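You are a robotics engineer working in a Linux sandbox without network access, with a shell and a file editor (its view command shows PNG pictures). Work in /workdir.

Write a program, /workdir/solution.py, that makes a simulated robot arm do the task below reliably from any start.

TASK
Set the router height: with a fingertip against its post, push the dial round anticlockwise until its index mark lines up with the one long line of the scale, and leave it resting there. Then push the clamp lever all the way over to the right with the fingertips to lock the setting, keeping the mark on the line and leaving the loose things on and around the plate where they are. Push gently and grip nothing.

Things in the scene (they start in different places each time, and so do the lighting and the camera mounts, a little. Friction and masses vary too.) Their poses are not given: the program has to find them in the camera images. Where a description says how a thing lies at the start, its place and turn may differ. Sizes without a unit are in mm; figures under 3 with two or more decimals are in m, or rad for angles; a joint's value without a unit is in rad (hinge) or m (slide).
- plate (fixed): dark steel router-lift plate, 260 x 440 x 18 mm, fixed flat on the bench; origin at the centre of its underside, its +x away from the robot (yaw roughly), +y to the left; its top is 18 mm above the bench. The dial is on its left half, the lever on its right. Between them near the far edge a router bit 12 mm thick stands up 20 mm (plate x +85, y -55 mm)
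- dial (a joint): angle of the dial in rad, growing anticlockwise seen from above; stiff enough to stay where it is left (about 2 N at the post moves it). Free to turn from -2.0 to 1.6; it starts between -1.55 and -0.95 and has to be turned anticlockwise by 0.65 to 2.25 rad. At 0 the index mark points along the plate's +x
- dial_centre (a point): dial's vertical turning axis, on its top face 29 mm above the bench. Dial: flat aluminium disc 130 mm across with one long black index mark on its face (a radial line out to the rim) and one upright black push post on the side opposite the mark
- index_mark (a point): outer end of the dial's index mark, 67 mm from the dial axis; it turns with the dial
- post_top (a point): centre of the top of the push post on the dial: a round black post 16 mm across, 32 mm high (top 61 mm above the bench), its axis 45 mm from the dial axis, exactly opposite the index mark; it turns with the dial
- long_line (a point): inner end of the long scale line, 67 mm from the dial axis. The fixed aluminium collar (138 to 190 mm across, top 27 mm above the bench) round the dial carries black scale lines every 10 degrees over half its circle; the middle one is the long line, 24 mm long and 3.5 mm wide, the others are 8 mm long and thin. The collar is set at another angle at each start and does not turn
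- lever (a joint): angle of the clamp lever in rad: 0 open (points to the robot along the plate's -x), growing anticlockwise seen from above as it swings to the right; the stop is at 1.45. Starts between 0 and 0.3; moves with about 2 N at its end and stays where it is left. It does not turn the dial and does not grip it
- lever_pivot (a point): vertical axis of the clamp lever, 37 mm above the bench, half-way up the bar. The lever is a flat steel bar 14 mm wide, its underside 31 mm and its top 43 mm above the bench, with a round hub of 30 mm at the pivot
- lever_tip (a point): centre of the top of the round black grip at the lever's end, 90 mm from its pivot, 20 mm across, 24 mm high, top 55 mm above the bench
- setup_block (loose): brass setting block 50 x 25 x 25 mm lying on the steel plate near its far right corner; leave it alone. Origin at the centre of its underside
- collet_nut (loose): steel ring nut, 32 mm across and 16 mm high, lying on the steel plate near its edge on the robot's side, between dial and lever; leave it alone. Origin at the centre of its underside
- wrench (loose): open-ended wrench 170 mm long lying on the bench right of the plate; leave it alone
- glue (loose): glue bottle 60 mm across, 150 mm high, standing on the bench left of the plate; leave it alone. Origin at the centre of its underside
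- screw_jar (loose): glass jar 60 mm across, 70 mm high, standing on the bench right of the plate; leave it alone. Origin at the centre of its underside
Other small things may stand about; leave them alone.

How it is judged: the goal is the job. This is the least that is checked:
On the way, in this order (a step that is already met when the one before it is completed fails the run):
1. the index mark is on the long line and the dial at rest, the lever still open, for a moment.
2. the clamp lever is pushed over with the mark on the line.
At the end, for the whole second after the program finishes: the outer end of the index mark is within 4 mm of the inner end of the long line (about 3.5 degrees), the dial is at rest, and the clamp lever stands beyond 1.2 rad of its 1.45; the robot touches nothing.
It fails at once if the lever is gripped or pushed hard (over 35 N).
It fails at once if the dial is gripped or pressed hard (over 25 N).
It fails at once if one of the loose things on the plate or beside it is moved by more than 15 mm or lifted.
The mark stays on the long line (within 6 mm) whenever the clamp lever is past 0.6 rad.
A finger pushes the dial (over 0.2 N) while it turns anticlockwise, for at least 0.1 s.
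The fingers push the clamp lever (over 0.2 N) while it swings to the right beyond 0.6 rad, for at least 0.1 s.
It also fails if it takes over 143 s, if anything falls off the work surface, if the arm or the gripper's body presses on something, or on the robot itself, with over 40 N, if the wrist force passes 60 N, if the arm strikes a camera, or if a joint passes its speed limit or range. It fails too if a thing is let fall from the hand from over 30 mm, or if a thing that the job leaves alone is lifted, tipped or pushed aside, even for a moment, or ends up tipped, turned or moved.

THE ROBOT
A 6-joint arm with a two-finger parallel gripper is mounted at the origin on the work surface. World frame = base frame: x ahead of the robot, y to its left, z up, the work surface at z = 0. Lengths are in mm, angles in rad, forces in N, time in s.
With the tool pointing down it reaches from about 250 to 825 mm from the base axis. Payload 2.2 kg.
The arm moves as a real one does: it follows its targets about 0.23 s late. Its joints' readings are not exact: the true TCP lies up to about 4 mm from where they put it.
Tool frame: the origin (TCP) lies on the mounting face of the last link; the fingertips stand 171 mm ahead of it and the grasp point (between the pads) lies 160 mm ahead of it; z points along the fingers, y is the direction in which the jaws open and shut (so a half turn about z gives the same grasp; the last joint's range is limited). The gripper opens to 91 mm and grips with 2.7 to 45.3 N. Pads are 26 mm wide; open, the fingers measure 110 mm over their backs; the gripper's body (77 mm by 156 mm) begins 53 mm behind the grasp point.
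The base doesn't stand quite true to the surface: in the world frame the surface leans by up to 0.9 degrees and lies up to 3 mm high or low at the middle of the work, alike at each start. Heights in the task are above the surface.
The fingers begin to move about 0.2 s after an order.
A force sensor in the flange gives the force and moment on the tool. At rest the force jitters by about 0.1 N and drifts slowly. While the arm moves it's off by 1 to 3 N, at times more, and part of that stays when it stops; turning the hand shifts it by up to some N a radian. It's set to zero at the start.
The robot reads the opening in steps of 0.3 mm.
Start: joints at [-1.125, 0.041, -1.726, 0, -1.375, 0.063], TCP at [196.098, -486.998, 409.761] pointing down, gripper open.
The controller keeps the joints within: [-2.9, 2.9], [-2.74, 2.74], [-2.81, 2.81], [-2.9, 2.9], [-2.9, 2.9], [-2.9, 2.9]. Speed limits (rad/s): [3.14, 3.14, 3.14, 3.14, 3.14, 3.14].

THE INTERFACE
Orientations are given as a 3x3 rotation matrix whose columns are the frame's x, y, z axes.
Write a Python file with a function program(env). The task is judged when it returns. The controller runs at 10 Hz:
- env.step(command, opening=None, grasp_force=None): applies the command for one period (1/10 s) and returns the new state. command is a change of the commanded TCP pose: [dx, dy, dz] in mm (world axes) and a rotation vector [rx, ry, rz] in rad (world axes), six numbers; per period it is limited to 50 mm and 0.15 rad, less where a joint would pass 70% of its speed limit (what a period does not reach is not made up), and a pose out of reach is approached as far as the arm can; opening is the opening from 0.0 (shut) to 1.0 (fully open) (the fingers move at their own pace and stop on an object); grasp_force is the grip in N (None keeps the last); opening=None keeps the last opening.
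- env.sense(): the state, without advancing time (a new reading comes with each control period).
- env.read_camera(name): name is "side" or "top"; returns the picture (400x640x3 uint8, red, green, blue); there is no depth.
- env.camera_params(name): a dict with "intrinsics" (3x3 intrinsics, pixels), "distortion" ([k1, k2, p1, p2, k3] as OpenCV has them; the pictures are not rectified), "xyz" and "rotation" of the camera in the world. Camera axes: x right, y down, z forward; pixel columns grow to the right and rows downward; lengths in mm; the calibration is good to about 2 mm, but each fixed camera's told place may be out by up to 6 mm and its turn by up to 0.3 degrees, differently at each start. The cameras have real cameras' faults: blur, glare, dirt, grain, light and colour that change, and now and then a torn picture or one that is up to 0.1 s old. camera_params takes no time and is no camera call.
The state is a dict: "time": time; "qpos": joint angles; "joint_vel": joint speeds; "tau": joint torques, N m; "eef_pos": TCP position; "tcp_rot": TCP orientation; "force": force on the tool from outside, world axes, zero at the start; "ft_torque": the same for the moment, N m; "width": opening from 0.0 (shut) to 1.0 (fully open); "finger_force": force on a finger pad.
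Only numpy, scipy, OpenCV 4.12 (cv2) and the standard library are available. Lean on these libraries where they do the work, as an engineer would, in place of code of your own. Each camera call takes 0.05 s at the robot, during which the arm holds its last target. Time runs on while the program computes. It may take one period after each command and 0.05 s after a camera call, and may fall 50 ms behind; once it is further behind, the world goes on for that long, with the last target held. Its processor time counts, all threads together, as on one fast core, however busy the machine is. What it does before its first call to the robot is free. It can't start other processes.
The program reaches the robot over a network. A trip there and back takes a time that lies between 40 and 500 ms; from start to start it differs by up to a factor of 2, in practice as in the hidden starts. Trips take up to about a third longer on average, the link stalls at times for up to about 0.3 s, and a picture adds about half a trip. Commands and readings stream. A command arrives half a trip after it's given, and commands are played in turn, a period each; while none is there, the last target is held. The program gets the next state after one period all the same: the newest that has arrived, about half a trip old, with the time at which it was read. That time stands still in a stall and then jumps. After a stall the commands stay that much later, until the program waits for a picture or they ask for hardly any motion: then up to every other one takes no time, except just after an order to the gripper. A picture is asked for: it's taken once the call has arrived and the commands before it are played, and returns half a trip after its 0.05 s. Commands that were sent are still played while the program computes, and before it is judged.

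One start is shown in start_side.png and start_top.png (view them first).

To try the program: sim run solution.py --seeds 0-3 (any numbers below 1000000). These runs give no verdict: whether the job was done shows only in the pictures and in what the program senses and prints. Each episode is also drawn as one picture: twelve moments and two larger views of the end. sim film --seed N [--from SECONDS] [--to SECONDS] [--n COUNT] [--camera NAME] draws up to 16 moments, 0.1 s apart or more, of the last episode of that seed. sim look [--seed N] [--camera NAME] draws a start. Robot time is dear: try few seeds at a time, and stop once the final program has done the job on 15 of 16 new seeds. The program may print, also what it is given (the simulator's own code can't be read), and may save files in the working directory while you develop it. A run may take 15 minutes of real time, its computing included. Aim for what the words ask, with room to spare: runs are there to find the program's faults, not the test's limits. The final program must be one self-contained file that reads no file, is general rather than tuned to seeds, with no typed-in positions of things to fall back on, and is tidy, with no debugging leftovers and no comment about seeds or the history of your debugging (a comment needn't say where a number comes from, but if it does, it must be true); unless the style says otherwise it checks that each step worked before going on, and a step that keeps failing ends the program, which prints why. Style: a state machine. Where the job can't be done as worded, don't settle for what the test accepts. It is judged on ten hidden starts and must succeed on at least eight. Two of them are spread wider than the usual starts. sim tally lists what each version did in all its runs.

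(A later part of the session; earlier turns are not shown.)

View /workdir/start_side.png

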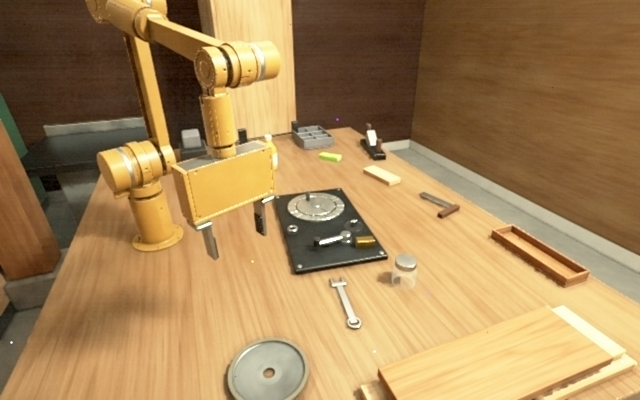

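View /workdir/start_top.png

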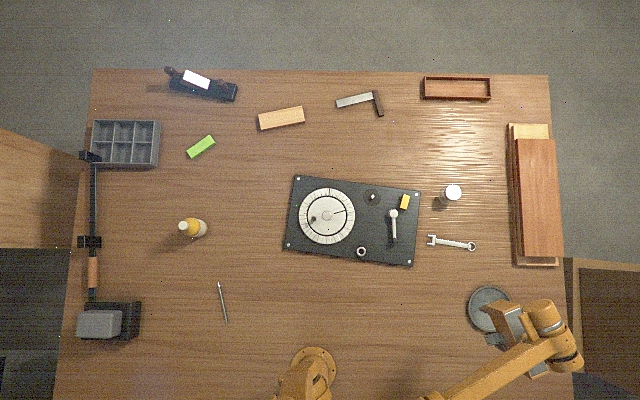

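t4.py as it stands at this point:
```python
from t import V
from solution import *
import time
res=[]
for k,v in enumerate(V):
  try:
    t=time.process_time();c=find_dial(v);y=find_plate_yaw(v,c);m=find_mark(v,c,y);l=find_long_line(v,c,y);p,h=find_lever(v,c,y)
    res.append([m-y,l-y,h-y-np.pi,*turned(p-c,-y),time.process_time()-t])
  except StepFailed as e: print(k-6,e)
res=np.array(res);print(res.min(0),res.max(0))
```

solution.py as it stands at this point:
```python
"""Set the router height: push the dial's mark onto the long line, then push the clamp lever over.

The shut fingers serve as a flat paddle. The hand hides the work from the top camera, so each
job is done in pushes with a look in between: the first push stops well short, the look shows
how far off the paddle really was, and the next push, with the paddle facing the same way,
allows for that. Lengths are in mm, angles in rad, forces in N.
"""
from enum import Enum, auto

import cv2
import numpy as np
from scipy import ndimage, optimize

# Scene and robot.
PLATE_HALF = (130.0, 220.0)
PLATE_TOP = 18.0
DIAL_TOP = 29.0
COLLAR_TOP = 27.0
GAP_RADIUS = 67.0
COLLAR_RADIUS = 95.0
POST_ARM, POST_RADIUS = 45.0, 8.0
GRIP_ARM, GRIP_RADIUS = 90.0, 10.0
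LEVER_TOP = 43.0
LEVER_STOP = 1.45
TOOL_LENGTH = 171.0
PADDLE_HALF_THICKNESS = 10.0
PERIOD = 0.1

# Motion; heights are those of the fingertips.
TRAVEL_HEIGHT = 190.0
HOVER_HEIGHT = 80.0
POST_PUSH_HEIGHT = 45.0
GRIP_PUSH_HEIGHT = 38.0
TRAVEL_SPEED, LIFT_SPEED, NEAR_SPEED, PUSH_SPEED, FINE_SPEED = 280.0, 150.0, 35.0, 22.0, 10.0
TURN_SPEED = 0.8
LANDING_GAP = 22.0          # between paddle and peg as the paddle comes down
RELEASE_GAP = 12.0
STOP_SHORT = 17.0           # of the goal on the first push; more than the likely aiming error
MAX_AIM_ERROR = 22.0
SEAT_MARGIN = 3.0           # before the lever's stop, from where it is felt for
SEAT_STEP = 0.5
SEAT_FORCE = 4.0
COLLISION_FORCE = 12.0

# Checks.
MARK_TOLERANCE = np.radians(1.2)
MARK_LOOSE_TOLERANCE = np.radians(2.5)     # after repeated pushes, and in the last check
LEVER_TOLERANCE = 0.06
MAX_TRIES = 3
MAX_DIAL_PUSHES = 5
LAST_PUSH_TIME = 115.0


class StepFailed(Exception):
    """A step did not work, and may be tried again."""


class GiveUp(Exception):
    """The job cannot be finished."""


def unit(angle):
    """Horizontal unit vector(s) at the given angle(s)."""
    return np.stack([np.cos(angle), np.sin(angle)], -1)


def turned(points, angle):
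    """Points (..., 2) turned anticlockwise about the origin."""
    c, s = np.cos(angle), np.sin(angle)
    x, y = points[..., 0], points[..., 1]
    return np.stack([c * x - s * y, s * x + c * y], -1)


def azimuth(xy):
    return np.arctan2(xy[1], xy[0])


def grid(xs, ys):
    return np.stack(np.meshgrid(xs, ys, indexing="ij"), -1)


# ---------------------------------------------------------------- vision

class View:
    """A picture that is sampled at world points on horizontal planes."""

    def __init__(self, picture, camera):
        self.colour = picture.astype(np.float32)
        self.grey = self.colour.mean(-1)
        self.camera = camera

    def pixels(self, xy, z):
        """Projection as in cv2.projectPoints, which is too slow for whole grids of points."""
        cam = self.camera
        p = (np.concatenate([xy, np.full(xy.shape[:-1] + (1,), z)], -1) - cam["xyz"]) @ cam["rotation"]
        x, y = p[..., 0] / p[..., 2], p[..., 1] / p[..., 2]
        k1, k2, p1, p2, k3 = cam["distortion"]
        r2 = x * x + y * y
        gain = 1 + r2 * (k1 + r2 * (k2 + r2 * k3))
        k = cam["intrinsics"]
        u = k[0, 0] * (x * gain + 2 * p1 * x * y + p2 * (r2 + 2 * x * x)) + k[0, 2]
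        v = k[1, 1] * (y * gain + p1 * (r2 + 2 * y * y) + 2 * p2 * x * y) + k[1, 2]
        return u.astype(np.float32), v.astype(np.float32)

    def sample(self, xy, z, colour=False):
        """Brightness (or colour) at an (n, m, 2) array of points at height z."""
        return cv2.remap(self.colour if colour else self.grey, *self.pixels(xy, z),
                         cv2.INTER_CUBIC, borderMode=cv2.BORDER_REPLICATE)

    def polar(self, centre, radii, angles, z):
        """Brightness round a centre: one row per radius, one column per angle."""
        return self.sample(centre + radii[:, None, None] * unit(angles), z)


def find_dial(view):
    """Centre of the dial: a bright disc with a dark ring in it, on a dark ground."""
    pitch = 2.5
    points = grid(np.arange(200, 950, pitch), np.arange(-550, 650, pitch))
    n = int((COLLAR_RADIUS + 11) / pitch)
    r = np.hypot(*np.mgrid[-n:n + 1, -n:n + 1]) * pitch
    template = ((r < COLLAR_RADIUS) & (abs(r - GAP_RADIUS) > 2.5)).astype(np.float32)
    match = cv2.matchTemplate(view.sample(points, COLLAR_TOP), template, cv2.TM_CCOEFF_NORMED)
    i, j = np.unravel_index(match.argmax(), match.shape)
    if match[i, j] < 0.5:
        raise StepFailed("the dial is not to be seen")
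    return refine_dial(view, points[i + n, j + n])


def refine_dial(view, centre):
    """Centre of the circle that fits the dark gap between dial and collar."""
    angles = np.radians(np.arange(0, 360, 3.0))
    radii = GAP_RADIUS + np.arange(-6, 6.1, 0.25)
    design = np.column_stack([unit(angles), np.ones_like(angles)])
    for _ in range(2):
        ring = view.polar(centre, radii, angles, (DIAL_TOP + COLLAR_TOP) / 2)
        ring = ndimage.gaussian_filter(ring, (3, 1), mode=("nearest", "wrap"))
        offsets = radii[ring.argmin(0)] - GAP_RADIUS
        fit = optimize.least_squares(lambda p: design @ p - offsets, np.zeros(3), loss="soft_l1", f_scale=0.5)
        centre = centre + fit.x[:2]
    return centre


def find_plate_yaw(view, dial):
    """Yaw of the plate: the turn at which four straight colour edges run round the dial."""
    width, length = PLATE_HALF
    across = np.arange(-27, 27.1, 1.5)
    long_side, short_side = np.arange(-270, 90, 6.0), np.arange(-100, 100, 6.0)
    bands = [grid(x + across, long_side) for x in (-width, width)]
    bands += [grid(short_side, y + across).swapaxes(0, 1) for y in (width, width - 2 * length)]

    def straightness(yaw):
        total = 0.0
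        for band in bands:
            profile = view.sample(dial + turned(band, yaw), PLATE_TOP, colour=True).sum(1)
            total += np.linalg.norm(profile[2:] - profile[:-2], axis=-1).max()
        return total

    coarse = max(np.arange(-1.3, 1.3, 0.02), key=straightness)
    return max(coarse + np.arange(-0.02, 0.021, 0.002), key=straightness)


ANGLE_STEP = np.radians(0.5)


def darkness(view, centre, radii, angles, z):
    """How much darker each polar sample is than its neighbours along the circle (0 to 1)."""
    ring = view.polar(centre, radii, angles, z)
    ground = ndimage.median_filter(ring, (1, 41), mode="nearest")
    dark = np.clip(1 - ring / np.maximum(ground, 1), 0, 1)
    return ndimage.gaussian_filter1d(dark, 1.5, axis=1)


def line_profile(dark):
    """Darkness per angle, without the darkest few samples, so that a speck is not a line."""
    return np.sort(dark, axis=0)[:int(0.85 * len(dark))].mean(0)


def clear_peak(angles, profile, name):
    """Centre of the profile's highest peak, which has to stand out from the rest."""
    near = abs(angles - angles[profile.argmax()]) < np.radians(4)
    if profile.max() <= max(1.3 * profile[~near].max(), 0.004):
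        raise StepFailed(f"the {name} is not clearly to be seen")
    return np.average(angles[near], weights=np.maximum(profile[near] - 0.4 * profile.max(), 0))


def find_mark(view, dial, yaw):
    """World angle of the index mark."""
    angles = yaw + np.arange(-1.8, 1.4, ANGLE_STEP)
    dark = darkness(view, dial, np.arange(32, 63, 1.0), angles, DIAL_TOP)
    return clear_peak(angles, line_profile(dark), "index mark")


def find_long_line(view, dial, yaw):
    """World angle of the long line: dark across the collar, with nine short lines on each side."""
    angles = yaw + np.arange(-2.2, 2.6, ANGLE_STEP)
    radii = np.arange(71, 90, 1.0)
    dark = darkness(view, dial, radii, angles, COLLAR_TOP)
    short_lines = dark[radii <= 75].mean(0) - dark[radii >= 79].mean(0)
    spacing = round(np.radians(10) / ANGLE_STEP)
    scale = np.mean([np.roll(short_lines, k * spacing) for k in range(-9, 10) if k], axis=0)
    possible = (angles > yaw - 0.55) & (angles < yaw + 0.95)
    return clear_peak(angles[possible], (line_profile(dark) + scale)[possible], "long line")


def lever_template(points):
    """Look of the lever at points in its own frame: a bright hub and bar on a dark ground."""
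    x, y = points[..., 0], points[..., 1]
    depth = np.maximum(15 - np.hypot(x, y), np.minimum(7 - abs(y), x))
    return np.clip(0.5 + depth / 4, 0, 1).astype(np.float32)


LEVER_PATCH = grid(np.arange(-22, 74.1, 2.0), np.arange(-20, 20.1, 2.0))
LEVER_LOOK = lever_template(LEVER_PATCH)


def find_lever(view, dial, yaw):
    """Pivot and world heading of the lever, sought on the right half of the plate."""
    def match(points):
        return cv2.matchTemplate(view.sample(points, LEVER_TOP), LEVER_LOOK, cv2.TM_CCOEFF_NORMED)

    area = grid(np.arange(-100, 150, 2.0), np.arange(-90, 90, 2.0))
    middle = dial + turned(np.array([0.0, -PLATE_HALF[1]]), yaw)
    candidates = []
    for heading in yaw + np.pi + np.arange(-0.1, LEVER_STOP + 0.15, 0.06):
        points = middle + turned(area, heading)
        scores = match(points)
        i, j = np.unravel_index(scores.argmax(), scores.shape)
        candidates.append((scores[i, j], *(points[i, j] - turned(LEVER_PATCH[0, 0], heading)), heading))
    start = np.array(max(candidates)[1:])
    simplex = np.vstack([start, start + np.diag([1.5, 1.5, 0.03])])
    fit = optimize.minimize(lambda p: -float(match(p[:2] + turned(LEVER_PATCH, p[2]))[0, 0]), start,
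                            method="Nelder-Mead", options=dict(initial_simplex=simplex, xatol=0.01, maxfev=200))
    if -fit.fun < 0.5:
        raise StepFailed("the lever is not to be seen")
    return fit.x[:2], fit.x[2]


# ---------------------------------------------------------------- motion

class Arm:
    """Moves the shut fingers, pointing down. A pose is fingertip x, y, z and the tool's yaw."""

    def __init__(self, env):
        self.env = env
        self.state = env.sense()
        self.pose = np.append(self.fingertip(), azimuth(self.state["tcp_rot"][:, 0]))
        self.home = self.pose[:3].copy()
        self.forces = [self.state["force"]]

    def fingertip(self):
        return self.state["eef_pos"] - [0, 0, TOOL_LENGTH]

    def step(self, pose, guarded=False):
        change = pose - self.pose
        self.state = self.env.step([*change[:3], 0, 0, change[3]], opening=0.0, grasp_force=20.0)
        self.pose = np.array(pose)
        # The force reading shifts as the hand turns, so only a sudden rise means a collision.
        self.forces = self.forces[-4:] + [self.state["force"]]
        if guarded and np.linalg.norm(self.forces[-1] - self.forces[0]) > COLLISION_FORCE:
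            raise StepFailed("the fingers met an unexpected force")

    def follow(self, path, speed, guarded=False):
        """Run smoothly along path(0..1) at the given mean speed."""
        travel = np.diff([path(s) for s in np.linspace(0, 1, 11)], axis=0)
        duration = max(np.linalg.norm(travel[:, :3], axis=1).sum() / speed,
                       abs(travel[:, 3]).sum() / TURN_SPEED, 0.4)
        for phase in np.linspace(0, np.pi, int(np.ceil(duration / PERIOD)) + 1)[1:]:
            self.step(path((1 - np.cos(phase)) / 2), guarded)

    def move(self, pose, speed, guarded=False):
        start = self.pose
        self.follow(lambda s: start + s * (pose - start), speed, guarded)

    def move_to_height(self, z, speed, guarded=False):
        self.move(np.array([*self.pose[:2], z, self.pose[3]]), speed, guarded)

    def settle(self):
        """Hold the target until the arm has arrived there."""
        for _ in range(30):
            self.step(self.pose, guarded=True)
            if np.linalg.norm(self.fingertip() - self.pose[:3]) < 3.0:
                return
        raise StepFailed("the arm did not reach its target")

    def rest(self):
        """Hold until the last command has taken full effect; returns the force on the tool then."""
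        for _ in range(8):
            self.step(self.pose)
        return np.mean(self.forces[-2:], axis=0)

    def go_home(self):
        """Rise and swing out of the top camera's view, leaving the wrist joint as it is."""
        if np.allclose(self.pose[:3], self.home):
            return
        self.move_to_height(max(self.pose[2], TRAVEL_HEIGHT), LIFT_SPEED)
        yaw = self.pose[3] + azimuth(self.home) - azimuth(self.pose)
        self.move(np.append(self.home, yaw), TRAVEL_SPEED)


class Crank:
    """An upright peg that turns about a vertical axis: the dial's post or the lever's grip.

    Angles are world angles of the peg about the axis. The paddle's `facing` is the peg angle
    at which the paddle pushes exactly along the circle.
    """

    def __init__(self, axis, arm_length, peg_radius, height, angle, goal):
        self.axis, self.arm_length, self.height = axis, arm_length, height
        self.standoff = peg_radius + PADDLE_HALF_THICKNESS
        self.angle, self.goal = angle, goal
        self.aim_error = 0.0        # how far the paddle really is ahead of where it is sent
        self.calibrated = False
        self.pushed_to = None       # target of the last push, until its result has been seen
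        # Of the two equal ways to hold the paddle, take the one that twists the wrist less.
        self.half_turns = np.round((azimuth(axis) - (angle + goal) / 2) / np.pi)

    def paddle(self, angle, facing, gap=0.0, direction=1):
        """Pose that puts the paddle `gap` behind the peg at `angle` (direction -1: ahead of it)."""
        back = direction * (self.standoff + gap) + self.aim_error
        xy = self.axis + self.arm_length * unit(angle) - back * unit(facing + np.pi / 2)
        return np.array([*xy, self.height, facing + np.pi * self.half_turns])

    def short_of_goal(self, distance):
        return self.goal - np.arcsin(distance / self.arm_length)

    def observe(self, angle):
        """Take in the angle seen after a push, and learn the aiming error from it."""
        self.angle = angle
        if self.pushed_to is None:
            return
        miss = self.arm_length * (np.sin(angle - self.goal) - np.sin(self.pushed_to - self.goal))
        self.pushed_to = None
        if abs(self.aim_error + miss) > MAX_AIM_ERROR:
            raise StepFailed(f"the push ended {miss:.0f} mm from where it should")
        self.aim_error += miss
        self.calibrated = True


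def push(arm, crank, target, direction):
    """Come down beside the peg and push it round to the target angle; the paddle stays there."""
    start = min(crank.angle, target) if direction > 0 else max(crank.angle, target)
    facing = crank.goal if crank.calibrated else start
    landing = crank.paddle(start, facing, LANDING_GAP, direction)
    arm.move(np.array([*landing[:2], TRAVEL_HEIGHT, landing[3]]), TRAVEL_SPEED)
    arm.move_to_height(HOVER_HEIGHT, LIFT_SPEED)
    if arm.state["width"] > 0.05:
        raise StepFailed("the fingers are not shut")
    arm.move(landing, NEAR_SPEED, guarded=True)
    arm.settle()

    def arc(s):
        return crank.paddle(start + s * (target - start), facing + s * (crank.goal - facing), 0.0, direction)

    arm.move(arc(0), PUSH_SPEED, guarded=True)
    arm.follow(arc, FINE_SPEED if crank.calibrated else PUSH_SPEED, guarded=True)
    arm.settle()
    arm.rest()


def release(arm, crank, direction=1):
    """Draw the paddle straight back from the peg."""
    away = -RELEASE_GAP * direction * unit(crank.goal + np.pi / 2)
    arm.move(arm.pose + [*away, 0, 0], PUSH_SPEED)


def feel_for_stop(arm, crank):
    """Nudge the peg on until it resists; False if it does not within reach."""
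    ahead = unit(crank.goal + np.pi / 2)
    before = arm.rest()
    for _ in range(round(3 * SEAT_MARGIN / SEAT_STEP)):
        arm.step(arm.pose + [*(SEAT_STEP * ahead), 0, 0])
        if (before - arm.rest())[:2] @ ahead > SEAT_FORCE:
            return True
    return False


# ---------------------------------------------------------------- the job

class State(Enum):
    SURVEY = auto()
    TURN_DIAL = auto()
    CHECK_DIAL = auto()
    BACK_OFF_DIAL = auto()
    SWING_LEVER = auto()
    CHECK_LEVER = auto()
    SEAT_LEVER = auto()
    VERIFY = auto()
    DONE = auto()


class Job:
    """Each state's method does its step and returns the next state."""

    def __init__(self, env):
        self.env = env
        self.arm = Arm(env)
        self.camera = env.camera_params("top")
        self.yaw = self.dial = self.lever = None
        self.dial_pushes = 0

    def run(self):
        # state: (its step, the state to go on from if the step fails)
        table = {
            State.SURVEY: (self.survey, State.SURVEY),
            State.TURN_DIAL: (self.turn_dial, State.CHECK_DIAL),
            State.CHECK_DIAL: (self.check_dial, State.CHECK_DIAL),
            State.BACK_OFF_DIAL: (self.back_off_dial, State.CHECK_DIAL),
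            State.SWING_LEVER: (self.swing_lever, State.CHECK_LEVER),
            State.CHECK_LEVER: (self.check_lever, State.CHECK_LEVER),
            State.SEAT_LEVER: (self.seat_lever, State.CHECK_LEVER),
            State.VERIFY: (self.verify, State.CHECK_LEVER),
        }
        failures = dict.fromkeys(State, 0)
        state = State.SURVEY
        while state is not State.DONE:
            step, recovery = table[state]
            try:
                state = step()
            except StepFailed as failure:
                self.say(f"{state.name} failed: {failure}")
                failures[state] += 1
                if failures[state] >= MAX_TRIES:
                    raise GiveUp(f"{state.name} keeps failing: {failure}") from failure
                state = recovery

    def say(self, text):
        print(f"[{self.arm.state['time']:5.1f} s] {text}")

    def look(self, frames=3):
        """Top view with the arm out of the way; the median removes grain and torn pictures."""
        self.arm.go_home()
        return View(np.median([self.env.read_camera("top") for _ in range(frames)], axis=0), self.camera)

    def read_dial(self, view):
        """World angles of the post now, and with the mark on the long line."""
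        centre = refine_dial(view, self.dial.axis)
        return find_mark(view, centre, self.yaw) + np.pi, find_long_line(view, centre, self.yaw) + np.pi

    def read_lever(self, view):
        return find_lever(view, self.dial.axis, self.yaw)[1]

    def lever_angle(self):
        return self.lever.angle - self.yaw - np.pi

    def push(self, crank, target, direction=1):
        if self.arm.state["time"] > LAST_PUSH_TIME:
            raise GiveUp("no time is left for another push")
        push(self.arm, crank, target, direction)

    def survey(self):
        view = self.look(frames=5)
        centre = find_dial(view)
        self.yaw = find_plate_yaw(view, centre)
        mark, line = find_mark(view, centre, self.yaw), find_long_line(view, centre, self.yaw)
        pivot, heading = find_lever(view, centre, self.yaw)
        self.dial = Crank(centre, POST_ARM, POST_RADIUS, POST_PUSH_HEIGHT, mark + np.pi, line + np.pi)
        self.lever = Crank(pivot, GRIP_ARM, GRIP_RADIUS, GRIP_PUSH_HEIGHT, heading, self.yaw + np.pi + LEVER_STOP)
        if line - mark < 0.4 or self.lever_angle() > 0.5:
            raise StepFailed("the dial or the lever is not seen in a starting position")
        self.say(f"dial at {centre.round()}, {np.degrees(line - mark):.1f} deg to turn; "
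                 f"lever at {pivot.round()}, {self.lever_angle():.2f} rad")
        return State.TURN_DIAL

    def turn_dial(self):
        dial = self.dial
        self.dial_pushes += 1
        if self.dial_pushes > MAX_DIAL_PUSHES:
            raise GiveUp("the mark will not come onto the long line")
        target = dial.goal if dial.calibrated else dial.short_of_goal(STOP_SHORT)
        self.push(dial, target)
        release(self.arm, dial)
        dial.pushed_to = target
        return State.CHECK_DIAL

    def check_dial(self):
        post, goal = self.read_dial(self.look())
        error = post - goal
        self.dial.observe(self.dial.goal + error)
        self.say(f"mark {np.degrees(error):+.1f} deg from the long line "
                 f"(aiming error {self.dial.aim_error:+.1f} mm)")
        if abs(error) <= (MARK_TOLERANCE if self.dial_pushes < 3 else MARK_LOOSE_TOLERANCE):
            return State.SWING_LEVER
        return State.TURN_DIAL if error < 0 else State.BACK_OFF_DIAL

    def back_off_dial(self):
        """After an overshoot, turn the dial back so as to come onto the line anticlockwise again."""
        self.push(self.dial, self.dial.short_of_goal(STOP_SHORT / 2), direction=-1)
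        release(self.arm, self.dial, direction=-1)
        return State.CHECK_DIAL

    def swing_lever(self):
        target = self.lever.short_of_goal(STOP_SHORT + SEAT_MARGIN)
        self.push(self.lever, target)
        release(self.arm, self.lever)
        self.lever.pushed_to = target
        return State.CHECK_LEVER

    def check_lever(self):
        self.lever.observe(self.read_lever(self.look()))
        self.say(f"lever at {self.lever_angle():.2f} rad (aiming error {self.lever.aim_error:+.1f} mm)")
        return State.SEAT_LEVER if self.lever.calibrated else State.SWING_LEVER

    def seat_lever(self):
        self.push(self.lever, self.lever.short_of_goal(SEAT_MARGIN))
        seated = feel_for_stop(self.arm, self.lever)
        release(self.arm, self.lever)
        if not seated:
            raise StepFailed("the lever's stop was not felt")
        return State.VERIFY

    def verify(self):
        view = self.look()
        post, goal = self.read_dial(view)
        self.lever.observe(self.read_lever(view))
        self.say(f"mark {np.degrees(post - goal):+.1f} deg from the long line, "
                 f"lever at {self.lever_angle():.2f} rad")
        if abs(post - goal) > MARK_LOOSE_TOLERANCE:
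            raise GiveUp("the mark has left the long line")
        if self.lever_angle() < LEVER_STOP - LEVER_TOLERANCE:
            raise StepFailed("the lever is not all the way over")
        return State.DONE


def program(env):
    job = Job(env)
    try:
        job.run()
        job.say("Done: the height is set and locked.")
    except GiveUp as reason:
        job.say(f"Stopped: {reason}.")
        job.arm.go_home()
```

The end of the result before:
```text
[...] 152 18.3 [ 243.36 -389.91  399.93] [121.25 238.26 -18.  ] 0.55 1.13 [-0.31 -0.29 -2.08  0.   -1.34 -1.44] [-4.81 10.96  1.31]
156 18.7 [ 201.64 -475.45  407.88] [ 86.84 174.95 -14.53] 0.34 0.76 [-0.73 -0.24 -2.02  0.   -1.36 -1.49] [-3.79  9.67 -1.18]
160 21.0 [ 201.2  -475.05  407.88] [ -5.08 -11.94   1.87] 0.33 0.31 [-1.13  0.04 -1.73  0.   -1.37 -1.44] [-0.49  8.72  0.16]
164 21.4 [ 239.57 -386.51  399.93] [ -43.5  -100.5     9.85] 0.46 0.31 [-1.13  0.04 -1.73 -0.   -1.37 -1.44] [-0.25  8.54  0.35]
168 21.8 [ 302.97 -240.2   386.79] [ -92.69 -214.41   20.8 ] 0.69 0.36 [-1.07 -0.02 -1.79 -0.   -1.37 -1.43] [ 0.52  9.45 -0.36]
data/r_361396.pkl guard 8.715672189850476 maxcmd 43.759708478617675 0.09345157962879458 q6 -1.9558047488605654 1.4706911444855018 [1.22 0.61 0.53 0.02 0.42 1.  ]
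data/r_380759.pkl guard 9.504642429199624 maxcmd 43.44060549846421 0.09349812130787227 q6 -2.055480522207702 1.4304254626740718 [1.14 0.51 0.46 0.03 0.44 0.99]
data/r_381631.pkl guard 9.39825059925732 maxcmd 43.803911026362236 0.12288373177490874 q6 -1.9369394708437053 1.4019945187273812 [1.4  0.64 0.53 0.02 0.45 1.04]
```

```bash
cd /workdir; cat > lag.py <<'E'
import pickle,glob,numpy as np
np.set_printoptions(precision=1,suppress=True,linewidth=170)
for f in sorted(glob.glob('data/r_*')):
    r=pickle.load(open(f,'rb')); C=np.array([c for c,s in r['s']]); S=[s for c,s in r['s']]
    P=S[0]['eef_pos']+np.cumsum(C[:,:3],0); F=np.array([s['force'] for s in S]); m=np.abs(C).sum(1)>1e-9
    z=np.array([s['eef_pos'][2]-171 for s in S])
    print(f,'guard %.1f'%np.linalg.norm(F[4:]-F[:-4],axis=1)[z[4:]<85].max())
    for i in range(10,len(C)-14):
        if not m[i-7:i+1].any() and m[i+1] and P[i,2]<230 and np.linalg.norm(C[i+1:i+7,:3].sum(0))>8 and abs(np.linalg.norm(C[i+1:i+7,:2].sum(0))-12)<.2:
            a=-C[i+1,:2]/np.linalg.norm(C[i+1,:2]); e=P[i]-S[i]['eef_pos']; d=F[i]-F[i+11:i+14].mean(0); b=np.array([a[1],-a[0]])
            print('  t %.0f lag %.2f side %.2f z %.2f  F %.1f %.1f %.1f'%(S[i]['time'],e[:2]@a,e[:2]@b,e[2],-d[:2]@a,d[:2]@b,d[2]))
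E
python3 lag.py
```

```text
data/r_346738.pkl guard 8.5
  t 28 lag -0.23 side -0.14 z -0.66  F 1.7 0.5 -0.3
  t 42 lag -0.07 side -0.06 z -0.88  F 2.4 3.4 0.6
  t 60 lag -0.05 side -0.05 z -0.89  F 0.8 -0.3 1.0
  t 80 lag 0.75 side -0.27 z -0.67  F 6.9 -3.5 5.2
data/r_361396.pkl guard 8.7
  t 15 lag 0.31 side -0.58 z -0.65  F 5.2 2.9 3.7
  t 31 lag -0.08 side 0.01 z -0.93  F 2.2 2.0 1.4
  t 49 lag 0.01 side -0.09 z -0.84  F 2.4 1.7 0.2
  t 69 lag 0.55 side -0.04 z -0.72  F 5.9 -2.1 3.4
data/r_380759.pkl guard 9.5
  t 14 lag 0.30 side -0.47 z -0.36  F 2.9 -0.7 0.8
  t 28 lag -0.13 side 0.01 z -0.90  F 3.0 2.2 1.1
  t 45 lag 0.09 side -0.25 z -0.73  F 2.3 0.6 -1.6
  t 65 lag 0.77 side -0.25 z -0.70  F 7.6 -2.2 4.0
data/r_381631.pkl guard 9.4
  t 14 lag -0.07 side 0.10 z -0.83  F 1.7 -0.7 2.6
  t 30 lag -0.16 side 0.06 z -0.89  F 2.6 2.1 0.3
  t 48 lag -0.01 side -0.10 z -0.86  F -0.0 -0.6 -0.3
  t 71 lag 0.87 side -0.34 z -0.71  F 7.7 1.5 4.1
```

```bash
cd /workdir; python3 - <<'E'
import pickle,glob,numpy as np
np.set_printoptions(precision=2,suppress=True,linewidth=190)
r=pickle.load(open('data/r_346738.pkl','rb')); C=np.array([c for c,s in r['s']]); S=[s for c,s in r['s']]
P=S[0]['eef_pos']+np.cumsum(C[:,:3],0)
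for i in list(range(50,64))+list(range(88,112))+list(range(126,140)): print(i,round(S[i]['time'],2),P[i-6],S[i]['eef_pos'],(S[i]['qpos'][[0,1,2,4]])*1000,S[i]['tau'][:3],S[i]['force'])
E
```

```text
50 8.12 [458.25 124.67 216.05] [458.31 124.57 217.05] [  334.58   116.86 -2051.5   -973.11] [ 3.59 -5.21  4.27] [ 1.26  4.59 -0.06]
51 8.22 [458.25 124.67 216.05] [458.31 124.58 216.99] [  334.59   116.97 -2051.53  -972.95] [ 3.59 -5.21  4.26] [ 1.47  4.96 -0.08]
52 8.33 [458.25 124.67 216.05] [458.29 124.59 216.94] [  334.62   117.03 -2051.57  -972.92] [ 3.45 -5.29  4.22] [ 1.46  5.06 -0.36]
53 8.43 [458.25 124.67 216.05] [458.23 124.56 216.86] [  334.6    117.04 -2051.76  -972.85] [ 2.69 -6.51  4.09] [ 1.39  4.91 -0.04]
54 8.53 [458.02 124.18 216.05] [457.88 124.42 216.45] [  334.57   117.05 -2052.69  -972.75] [  0.26 -10.79   3.9 ] [ 0.73  5.22 -0.69]
55 8.63 [457.38 122.76 216.05] [456.94 124.14 215.44] [  334.64   117.05 -2055.06  -972.54] [ -4.17 -20.2    3.81] [0.27 4.45 0.56]
56 8.72 [456.37 120.54 216.05] [455.97 122.63 214.5 ] [  332.31   116.04 -2058.38  -972.29] [ -3.87 -24.2    4.04] [ 0.28  5.13 -0.43]
57 8.83 [455.1  117.75 216.05] [454.93 119.59 215.05] [  326.9    110.53 -2063.19  -971.86] [ -3.59 -22.52   3.91] [ 0.98  5.73 -0.31]
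58 8.87 [453.7  114.66 216.05] [454.6  118.51 215.33] [  324.95   108.45 -2064.79  -971.74] [ -3.51 -22.16   3.88] [ 1.25  5.   -1.  ]
59 9.03 [452.29 111.56 216.05] [452.82 113.27 216.37] [  315.49    98.8  -2072.93  -971.05] [ -3.3  -21.36   4.07] [0.48 4.72 0.41]
60 9.12 [451.02 108.77 216.05] [451.66 110.27 216.64] [  310.13    93.73 -2077.83  -970.66] [ -3.19 -21.09   4.18] [1.26 4.67 0.05]
61 9.23 [450.02 106.55 216.05] [450.59 107.68 216.8 ] [  305.51    89.37 -2082.17  -970.34] [ -3.09 -20.75   4.29] [ 0.82  4.91 -0.75]
62 9.33 [449.37 105.13 216.05] [449.94 106.13 216.85] [  302.68    86.75 -2084.86  -969.84] [ -3.31 -20.65   4.26] [ 1.66  7.57 -0.84]
63 9.43 [449.15 104.64 216.05] [449.53 105.58 216.89] [  301.81    85.32 -2086.31  -969.54] [ -4.4  -20.96   4.17] [ 1.2   7.3  -0.97]
88 11.93 [433.06  51.85 216.05] [432.32  55.48 217.11] [  202.99    20.88 -2153.38  -966.93] [ -4.64 -16.86   4.57] [-3.55 13.23 -1.13]
89 12.03 [434.02  48.84 216.05] [432.74  51.99 217.09] [  194.92    20.89 -2153.41  -966.96] [ -4.55 -13.43   6.2 ] [-4.98 12.29  0.57]
90 12.12 [435.12  45.99 216.05] [433.08  49.14 217.13] [  188.33    20.82 -2153.4   -966.94] [-4.47 -9.52  8.07] [-5.8  13.45  0.12]
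91 12.19 [436.33  43.33 216.05] [433.3   47.12 217.11] [  183.68    20.84 -2153.41  -966.96] [-4.4  -6.21  9.67] [-5.2  13.07 -0.2 ]
92 12.32 [437.61  40.88 216.05] [433.68  43.29 216.95] [  174.86    21.22 -2153.41  -967.02] [-4.26 -1.81 13.41] [-6.18 12.31  0.49]
93 12.42 [438.92  38.64 216.05] [433.86  40.83 216.15] [  169.19    23.08 -2153.39  -967.03] [-4.15 -2.46 16.3 ] [-5.79 11.78  0.24]
94 12.53 [440.23  36.62 216.05] [434.18  37.97 214.98] [  162.6     26.15 -2153.01  -967.03] [-4.17 -2.94 18.5 ] [-7.85 12.1  -1.16]
95 12.63 [441.52  34.83 216.05] [435.44  35.97 214.94] [  157.59    28.95 -2150.22  -967.04] [-4.15 -2.89 17.77] [-7.89 11.61  0.18]
96 12.7 [442.73  33.27 216.05] [436.3   34.76 214.95] [  154.54    30.81 -2148.3   -967.01] [-4.12 -2.97 17.78] [-6.8  11.59  0.16]
97 12.82 [443.85  31.93 216.05] [437.73  32.86 214.95] [  149.77    33.98 -2145.03  -967.03] [-4.1  -3.1  17.71] [-7.89 11.47  0.11]
98 12.93 [444.85  30.8  216.05] [438.93  31.38 214.94] [  146.01    36.7  -2142.23  -967.03] [-4.02 -3.25 17.75] [-7.99 12.2   0.91]
99 13.03 [445.69  29.9  216.05] [440.01  30.11 214.94] [  142.8     39.14 -2139.72  -967.03] [-3.95 -3.35 17.75] [-8.63 11.1   0.77]
100 13.12 [446.37  29.2  216.05] [440.89  29.26 214.98] [  140.63    41.1  -2137.61  -967.09] [-3.89 -2.37 18.92] [-9.3  12.29  0.07]
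101 13.22 [446.87  28.7  216.05] [442.27  28.48 215.01] [  138.48    44.4  -2134.13  -967.43] [-2.41 -4.09 20.36] [-11.88   7.85  -0.41]
102 13.27 [447.17  28.41 216.05] [443.02  28.04 214.99] [  137.28    46.23 -2132.25  -967.59] [-1.57 -5.12 20.39] [-13.24   6.35   1.12]
103 13.43 [447.27  28.31 216.05] [444.1   27.04 214.97] [  134.73    48.78 -2129.64  -967.56] [-1.37 -4.33 20.37] [-13.2    6.33   1.86]
104 13.53 [447.27  28.31 216.05] [444.3   26.86 214.99] [  134.26    49.18 -2129.19  -967.53] [-1.47 -4.29 20.37] [-12.95   5.43   1.33]
105 13.63 [447.27  28.31 216.05] [444.36  26.78 214.97] [  134.05    49.38 -2129.02  -967.58] [-1.48 -4.25 20.38] [-12.9    5.67   1.29]
106 13.72 [447.27  28.31 216.05] [444.42  26.75 215.  ] [  133.98    49.44 -2128.88  -967.53] [-1.49 -4.24 20.39] [-13.31   5.17   1.6 ]
107 13.81 [447.27  28.31 216.05] [444.43  26.74 214.98] [  133.94    49.5  -2128.86  -967.53] [-1.49 -4.22 20.39] [-13.2    5.37   1.54]
108 13.93 [447.27  28.31 216.05] [444.43  26.73 214.98] [  133.91    49.48 -2128.88  -967.52] [-1.48 -4.21 20.41] [-13.35   5.5    1.27]
109 14.03 [447.27  28.31 216.05] [444.44  26.74 214.99] [  133.95    49.52 -2128.84  -967.54] [-1.5  -4.23 20.37] [-12.57   5.5    1.66]
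110 14.1 [447.27  28.31 216.05] [444.43  26.73 214.97] [  133.93    49.53 -2128.87  -967.55] [-1.51 -4.23 20.39] [-13.34   5.57   1.7 ]
111 14.23 [447.27  28.31 216.05] [444.44  26.71 214.98] [  133.88    49.53 -2128.84  -967.52] [-1.5  -4.22 20.4 ] [-13.01   5.13   1.5 ]
126 15.69 [447.27  28.31 216.05] [444.43  26.73 214.98] [  133.93    49.51 -2128.85  -967.59] [-1.48 -4.22 20.38] [-12.76   5.37   1.53]
127 15.77 [447.27  28.31 216.05] [444.43  26.73 214.97] [  133.92    49.54 -2128.86  -967.54] [-1.51 -4.21 20.39] [-12.89   5.27   1.54]
128 15.93 [447.27  28.31 216.05] [444.45  26.72 215.01] [  133.9     49.49 -2128.82  -967.54] [-1.48 -4.24 20.39] [-12.98   5.32   1.15]
129 16.01 [447.27  28.31 216.05] [444.43  26.74 215.  ] [  133.94    49.45 -2128.88  -967.53] [-1.51 -4.22 20.38] [-13.08   5.44   1.12]
130 16.1 [447.27  28.31 216.05] [444.43  26.72 214.98] [  133.91    49.5  -2128.88  -967.5 ] [-1.49 -4.23 20.38] [-12.99   5.23   1.27]
131 16.23 [447.27  28.31 216.05] [444.45  26.73 215.  ] [  133.93    49.5  -2128.83  -967.51] [-1.49 -4.22 20.38] [-12.93   5.37   1.38]
132 16.3 [447.27  28.31 216.05] [444.43  26.73 214.98] [  133.92    49.51 -2128.86  -967.54] [-1.5  -5.19 20.52] [-13.02   5.66   1.45]
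133 16.43 [447.27  28.31 216.05] [444.49  26.76 215.14] [  133.96    49.56 -2128.41  -968.5 ] [ -1.5  -18.72  20.87] [-11.45   6.89  -1.46]
134 16.52 [447.27  28.31 219.6 ] [444.86  26.87 217.06] [  134.04    47.85 -2125.69  -974.92] [ -0.87 -28.4   21.22] [-9.74  9.4  -3.93]
135 16.62 [447.27  28.31 229.9 ] [445.81  27.03 227.01] [  134.11    33.72 -2117.19  -997.87] [  0.29 -27.66  21.51] [-9.93 10.75 -3.53]
136 16.69 [447.27  28.31 245.94] [446.98  27.17 236.99] [  134.1     19.25 -2109.13 -1016.12] [  0.77 -24.45  19.12] [-5.84  8.7  -0.4 ]
137 16.82 [447.27  28.31 266.15] [448.37  27.33 261.34] [  134.01   -15.19 -2089.12 -1065.7 ] [  0.77 -21.53  19.08] [-6.87  8.27 -0.2 ]
138 16.92 [447.27  28.31 288.55] [448.52  27.37 279.16] [  134.06   -39.23 -2073.74 -1104.58] [  0.76 -21.08  19.75] [-6.99 10.05 -1.43]
139 17.02 [447.27  28.31 310.96] [448.64  27.39 299.53] [  134.07   -64.3  -2054.21 -1148.72] [  0.77 -19.49  19.65] [-7.74  9.55  0.83]
```

```bash
cd /workdir; python3 - <<'E'
s=open('solution.py').read()
def rep(a,b):
    global s
    assert s.count(a)==1,a
    s=s.replace(a,b)
a=s.index("class Crank:");b=s.index("# ---------------------------------------------------------------- the job")
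s=s[:a]+'''class Crank:
    """An upright peg that turns about a vertical axis: the dial's post or the lever's grip.

    Angles are world angles of the peg about the axis. The paddle's `facing` is the peg angle
    at which the paddle pushes exactly along the circle. Every push ends with the same facing,
    so that one aiming error, measured along `ahead`, holds for them all.
    """

    def __init__(self, axis, arm_length, peg_radius, height, angle, goal):
        self.axis, self.arm_length, self.height = axis, arm_length, height
        self.standoff = peg_radius + PADDLE_HALF_THICKNESS
        self.angle, self.goal = angle, goal
        self.facing = self.short_of_goal(STOP_SHORT / 2)
        self.ahead = unit(self.facing + np.pi / 2)
        self.aim_error = 0.0        # how far the paddle really is ahead of where the arm puts it
        self.calibrated = False
        self.last_reach = None      # fingertip position at the end of a push not yet looked at
        # Of the two equal ways to hold the paddle, take the one that twists the wrist less.
        self.half_turns = np.round((azimuth(axis) - (angle + goal) / 2) / np.pi)

    def peg(self, angle):
        return self.axis + self.arm_length * unit(angle)

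    def paddle(self, angle, facing, gap=0.0, direction=1):
        """Pose that puts the paddle `gap` behind the peg at `angle` (direction -1: ahead of it)."""
        back = direction * (self.standoff + gap) + self.aim_error
        xy = self.peg(angle) - back * unit(facing + np.pi / 2)
        return np.array([*xy, self.height, facing + np.pi * self.half_turns])

    def short_of_goal(self, distance):
        return self.goal - distance / self.arm_length

    def observe(self, angle):
        """Take in the angle seen after a push, and learn the aiming error from it."""
        self.angle = angle
        reach, self.last_reach = self.last_reach, None
        if reach is None:
            return
        aim_error = (self.peg(angle) - reach[:2]) @ self.ahead - self.standoff
        if abs(aim_error) > MAX_AIM_ERROR:
            raise StepFailed(f"the push ended {aim_error:.0f} mm from where it should")
        self.aim_error, self.calibrated = aim_error, True


def push(arm, crank, target, direction):
    """Come down beside the peg and push it round to the target angle; the paddle stays there."""
    start = min(crank.angle, target) if direction > 0 else max(crank.angle, target)
    facing = crank.facing if crank.calibrated else start
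    landing = crank.paddle(start, facing, LANDING_GAP, direction)
    arm.move(np.array([*landing[:2], TRAVEL_HEIGHT, landing[3]]), TRAVEL_SPEED)
    arm.move_to_height(HOVER_HEIGHT, LIFT_SPEED)
    if arm.state["width"] > 0.05:
        raise StepFailed("the fingers are not shut")
    arm.move(landing, NEAR_SPEED, guarded=True)
    arm.settle()

    def arc(s):
        return crank.paddle(start + s * (target - start), facing + s * (crank.facing - facing), 0.0, direction)

    arm.move(arc(0), PUSH_SPEED, guarded=True)
    arm.follow(arc, FINE_SPEED if crank.calibrated else PUSH_SPEED, guarded=True)
    arm.settle()
    arm.rest()


def take_up_lag(arm, crank):
    """Friction in the joints can leave the paddle short of its target: send it on by that much."""
    wanted = arm.pose[:2]
    for _ in range(3):
        lag = (wanted - arm.fingertip()[:2]) @ crank.ahead
        if lag < LAG_TOLERANCE:
            return
        arm.shift(0.7 * lag * crank.ahead, FINE_SPEED)
        arm.rest()


def release(arm, crank, direction=1):
    """Draw the paddle straight back from the peg."""
    arm.shift(-RELEASE_GAP * direction * crank.ahead, PUSH_SPEED)


def feel_for_stop(arm, crank):
    """Nudge the peg on until it resists; False if it does not within reach."""
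    before = arm.rest()
    for _ in range(round(SEAT_REACH / SEAT_STEP)):
        arm.step(arm.pose + [*(SEAT_STEP * crank.ahead), 0, 0])
        if (before - arm.rest())[:2] @ crank.ahead > SEAT_FORCE:
            return True
    return False


'''+s[b:]
rep("    def settle(self):",'''    def shift(self, xy, speed):
        self.move(self.pose + [*xy, 0, 0], speed)

    def settle(self):''')
rep("< 3.0:\n                return","< ARRIVAL_TOLERANCE:\n                return")
rep("SEAT_STEP = 0.5\n","SEAT_STEP, SEAT_REACH = 0.6, 10.0\n")
rep("MARK_TOLERANCE = np","ARRIVAL_TOLERANCE = 6.0\nLAG_TOLERANCE = 0.35\nMARK_TOLERANCE = np")
rep("STOP_SHORT = 17.0 ","STOP_SHORT = 16.0 ")
rep('''        target = dial.goal if dial.calibrated else dial.short_of_goal(STOP_SHORT)
        self.push(dial, target)
        release(self.arm, dial)
        dial.pushed_to = target
''','''        if dial.calibrated:
            self.push(dial, dial.goal)
            take_up_lag(self.arm, dial)
        else:
            self.push(dial, dial.short_of_goal(STOP_SHORT))
        dial.last_reach = self.arm.fingertip()
        release(self.arm, dial)
''')
rep('''        target = self.lever.short_of_goal(STOP_SHORT + SEAT_MARGIN)
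        self.push(self.lever, target)
        release(self.arm, self.lever)
        self.lever.pushed_to = target
''','''        self.push(self.lever, self.lever.short_of_goal(STOP_SHORT + SEAT_MARGIN))
        self.lever.last_reach = self.arm.fingertip()
        release(self.arm, self.lever)
''')
rep("LAST_PUSH_TIME = 115.0","LAST_PUSH_TIME = 112.0")
open('solution.py','w').write(s)
E
rm data/r_*; cat solution.py hook.py > dev.py && sim run dev.py --seeds 60,11
# fault injection: camera told 11 mm off, and a forced overshoot on the second push
cat dev.py > inj.py; cat >> inj.py <<'E'
_init=Job.__init__
def init(s,env):
    _init(s,env); s.camera=dict(s.camera); s.camera['xyz']=s.camera['xyz']+[8,-8,0]
Job.__init__=init
_td=Job.turn_dial
def td(s):
    if s.dial_pushes==1: s.dial.aim_error-=4
    return _td(s)
Job.turn_dial=td
E
sim run inj.py --seeds 33; python3 lag.py
```

```text
seed 60: ran (70.77 s, 0.16 s of it while the program computed)
  peaks (forces smoothed over 0.04 s; joint_speed as a share of its limit): {'wrist_N': 7.56, 'joint_speed': 0.59}
  printed:
    [  0.0 s] dial at [483.  70.], 113.9 deg to turn; lever at [674. -44.], 0.08 rad
    [ 17.4 s] mark -18.4 deg from the long line (aiming error +1.3 mm)
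    [ 30.9 s] mark -0.1 deg from the long line (aiming error +1.1 mm)
    [ 48.9 s] lever at 1.24 rad (aiming error +0.3 mm)
    [ 67.4 s] mark -0.0 deg from the long line, lever at 1.43 rad
    [ 67.4 s] Done: the height is set and locked.
seed 11: ran (65.0 s, 0.13 s of it while the program computed)
  peaks (forces smoothed over 0.04 s; joint_speed as a share of its limit): {'wrist_N': 8.79, 'joint_speed': 0.33}
  printed:
    [  0.0 s] dial at [475. -26.], 45.8 deg to turn; lever at [ 454. -247.], 0.18 rad
    [ 13.9 s] mark -14.6 deg from the long line (aiming error +4.1 mm)
    [ 26.7 s] mark -0.2 deg from the long line (aiming error +3.9 mm)
    [ 42.1 s] lever at 1.14 rad (aiming error -8.7 mm)
    [ 62.1 s] mark -0.2 deg from the long line, lever at 1.46 rad
    [ 62.1 s] Done: the height is set and locked.
seed 11 drawn, picture: /workdir/pics/film_14_11.png
seed 60 drawn, picture: /workdir/pics/film_14_60.png
2 run
seed 33: ran (98.63 s, 0.15 s of it while the program computed)
  peaks (forces smoothed over 0.04 s; joint_speed as a share of its limit): {'wrist_N': 8.75, 'joint_speed': 0.39}
  printed:
    [  0.0 s] dial at [643. 137.], 95.2 deg to turn; lever at [591. -78.], 0.15 rad
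    [ 17.9 s] mark -12.8 deg from the long line (aiming error +5.7 mm)
    [ 32.2 s] mark +4.8 deg from the long line (aiming error +5.3 mm)
    [ 46.5 s] mark -8.3 deg from the long line (aiming error +5.3 mm)
    [ 60.4 s] mark +0.3 deg from the long line (aiming error +5.4 mm)
    [ 76.9 s] lever at 1.31 rad (aiming error +6.5 mm)
    [ 95.4 s] mark +0.3 deg from the long line, lever at 1.44 rad
    [ 95.4 s] Done: the height is set and locked.
seed 33 drawn, picture: /workdir/pics/film_15_33.png
1 run
data/r_346738.pkl guard 8.9
  t 14 lag -0.22 side -0.11 z -0.91  F 2.6 -0.1 -1.0
  t 27 lag -0.10 side -0.15 z -0.89  F 2.5 1.4 -0.3
  t 45 lag -0.04 side -0.06 z -0.96  F 1.7 0.2 0.8
  t 63 lag 0.88 side -0.31 z -0.73  F 7.5 -0.5 3.0
data/r_364537.pkl guard 9.3
  t 10 lag -0.41 side 0.42 z -0.84  F 1.7 -0.6 2.1
  t 23 lag -0.07 side 0.07 z -0.82  F 1.9 1.0 0.5
  t 39 lag -0.10 side -0.06 z -0.86  F 3.3 2.1 0.2
  t 59 lag 0.55 side -0.27 z -0.73  F 7.5 1.2 5.0
data/r_372175.pkl guard 9.5
  t 13 lag -0.21 side -0.11 z -0.48  F 2.4 2.1 1.6
  t 28 lag -0.06 side 0.11 z -0.86  F 1.6 1.6 0.6
  t 42 lag 0.18 side -0.27 z -0.87  F 1.9 -1.7 -0.0
  t 56 lag -0.09 side 0.04 z -0.80  F 2.4 2.1 -1.0
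  t 73 lag -0.10 side -0.03 z -0.85  F 2.2 0.2 -1.3
  t 92 lag 0.45 side 0.07 z -0.73  F 8.3 -0.1 4.8
```

```bash
cd /workdir; cat > fin.py <<'E'
import pickle,glob
from solution import *
I=[]
for f in sorted(glob.glob('data/r_*')):
    r=pickle.load(open(f,'rb')); ims=[i for _,i in r['im']]; row=[]
    for v in (View(np.median(ims[:5],0),r['cam']),View(np.median(ims[-3:],0),r['cam'])):
        if not row: c=find_dial(v);y=find_plate_yaw(v,c)
        row.append(v.sample(c+turned(grid(np.arange(140,-140,-.6),np.arange(140,-350,-.6)),y),28,True))
    I.append(np.hstack(row))
cv2.imwrite('a.png',np.vstack(I)[...,::-1].clip(0,255).astype('u1'))
E
python3 fin.py; sim film --seed 11 --from 24 --to 60 --n 2 --camera side; sim tally
```

View /workdir/a.png

```text
picture: /workdir/pics/part_1_11.png
version 1, grab.py: 6 runs, on seeds 0-5; peak wrist force 0 N, highest fall 0 mm, largest shift of a thing to be left alone 0 mm
version 2, probe.py: 1 runs, on seeds 0; peak wrist force 0 N, highest fall 0 mm, largest shift of a thing to be left alone 0 mm
version 3, dev.py: 1 runs, on seeds 0; peak wrist force 8 N, highest fall 0 mm, largest shift of a thing to be left alone 0 mm
version 4, dev.py: 4 runs, on seeds 60-61,76,78; peak wrist force 10 N, highest fall 0 mm, largest shift of a thing to be left alone 0 mm
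version 5, dev.py: 2 runs, on seeds 11,60; peak wrist force 9 N, highest fall 0 mm, largest shift of a thing to be left alone 0 mm
version 6, inj.py: 1 runs, on seeds 33; peak wrist force 9 N, highest fall 0 mm, largest shift of a thing to be left alone 0 mm
The program as it stands hasn't run.
```

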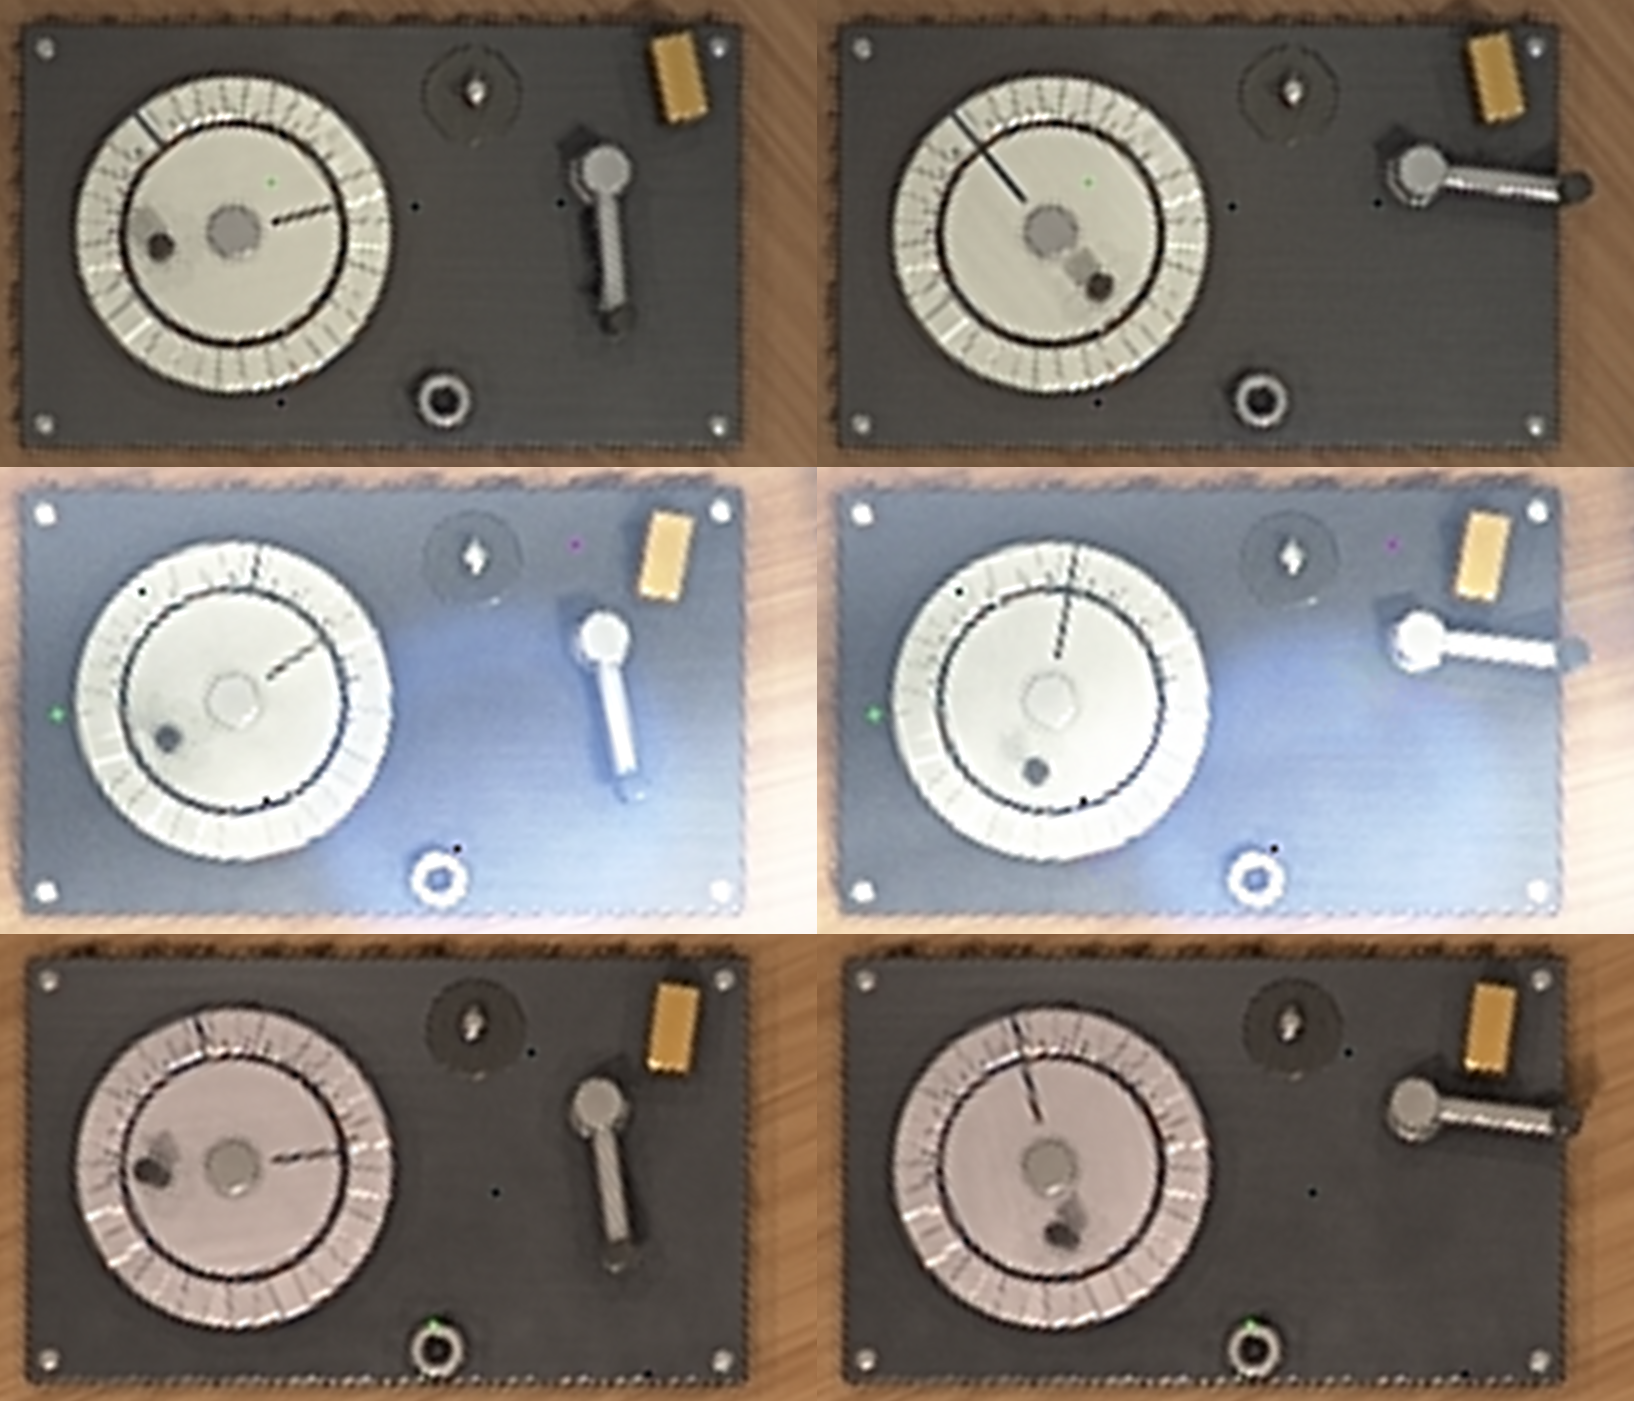

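```bash
cd /workdir; python3 - <<'E'
s=open('solution.py').read()
def rep(a,b):
    global s
    assert s.count(a)==1,a
    s=s.replace(a,b)
rep('''        travel = np.diff([path(s) for s in np.linspace(0, 1, 11)], axis=0)
        duration = max(np.linalg.norm(travel[:, :3], axis=1).sum() / speed,
                       abs(travel[:, 3]).sum() / TURN_SPEED, 0.4)
''','''        poses = np.array([path(s) for s in np.linspace(0, 1, 11)])
        length = np.linalg.norm(np.diff(poses[:, :3], axis=0), axis=1).sum()
        hand_turn, wrist_turn = np.ptp(poses[:, 3]), np.ptp(poses[:, 3] - azimuth(poses.T))
        duration = max(length / speed, max(hand_turn, wrist_turn) / TURN_SPEED, 0.4)
''')
rep("ANGLE_STEP = np.radians(0.5)\n\n\n","")
rep("# Checks.\n","# Vision and checks.\nANGLE_STEP = np.radians(0.5)\n")
open('solution.py','w').write(s)
E
for s in $(seq 80 199); do p=$(sim look --seed $s --camera top | awk '{print $2}'); mv $p looks/t_$(printf %03d $s).png; done; python3 t4.py
```

View /workdir/pics/part_1_11.png

```text
[-1.54930942e+00 -2.99952360e-01 -1.75614702e-02  3.14165235e+01
 -2.24052622e+02  1.27300188e-01] [-9.33642444e-01  6.94814986e-01  3.09982394e-01  3.96704858e+01
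 -2.13801313e+02  1.56759610e-01]
```

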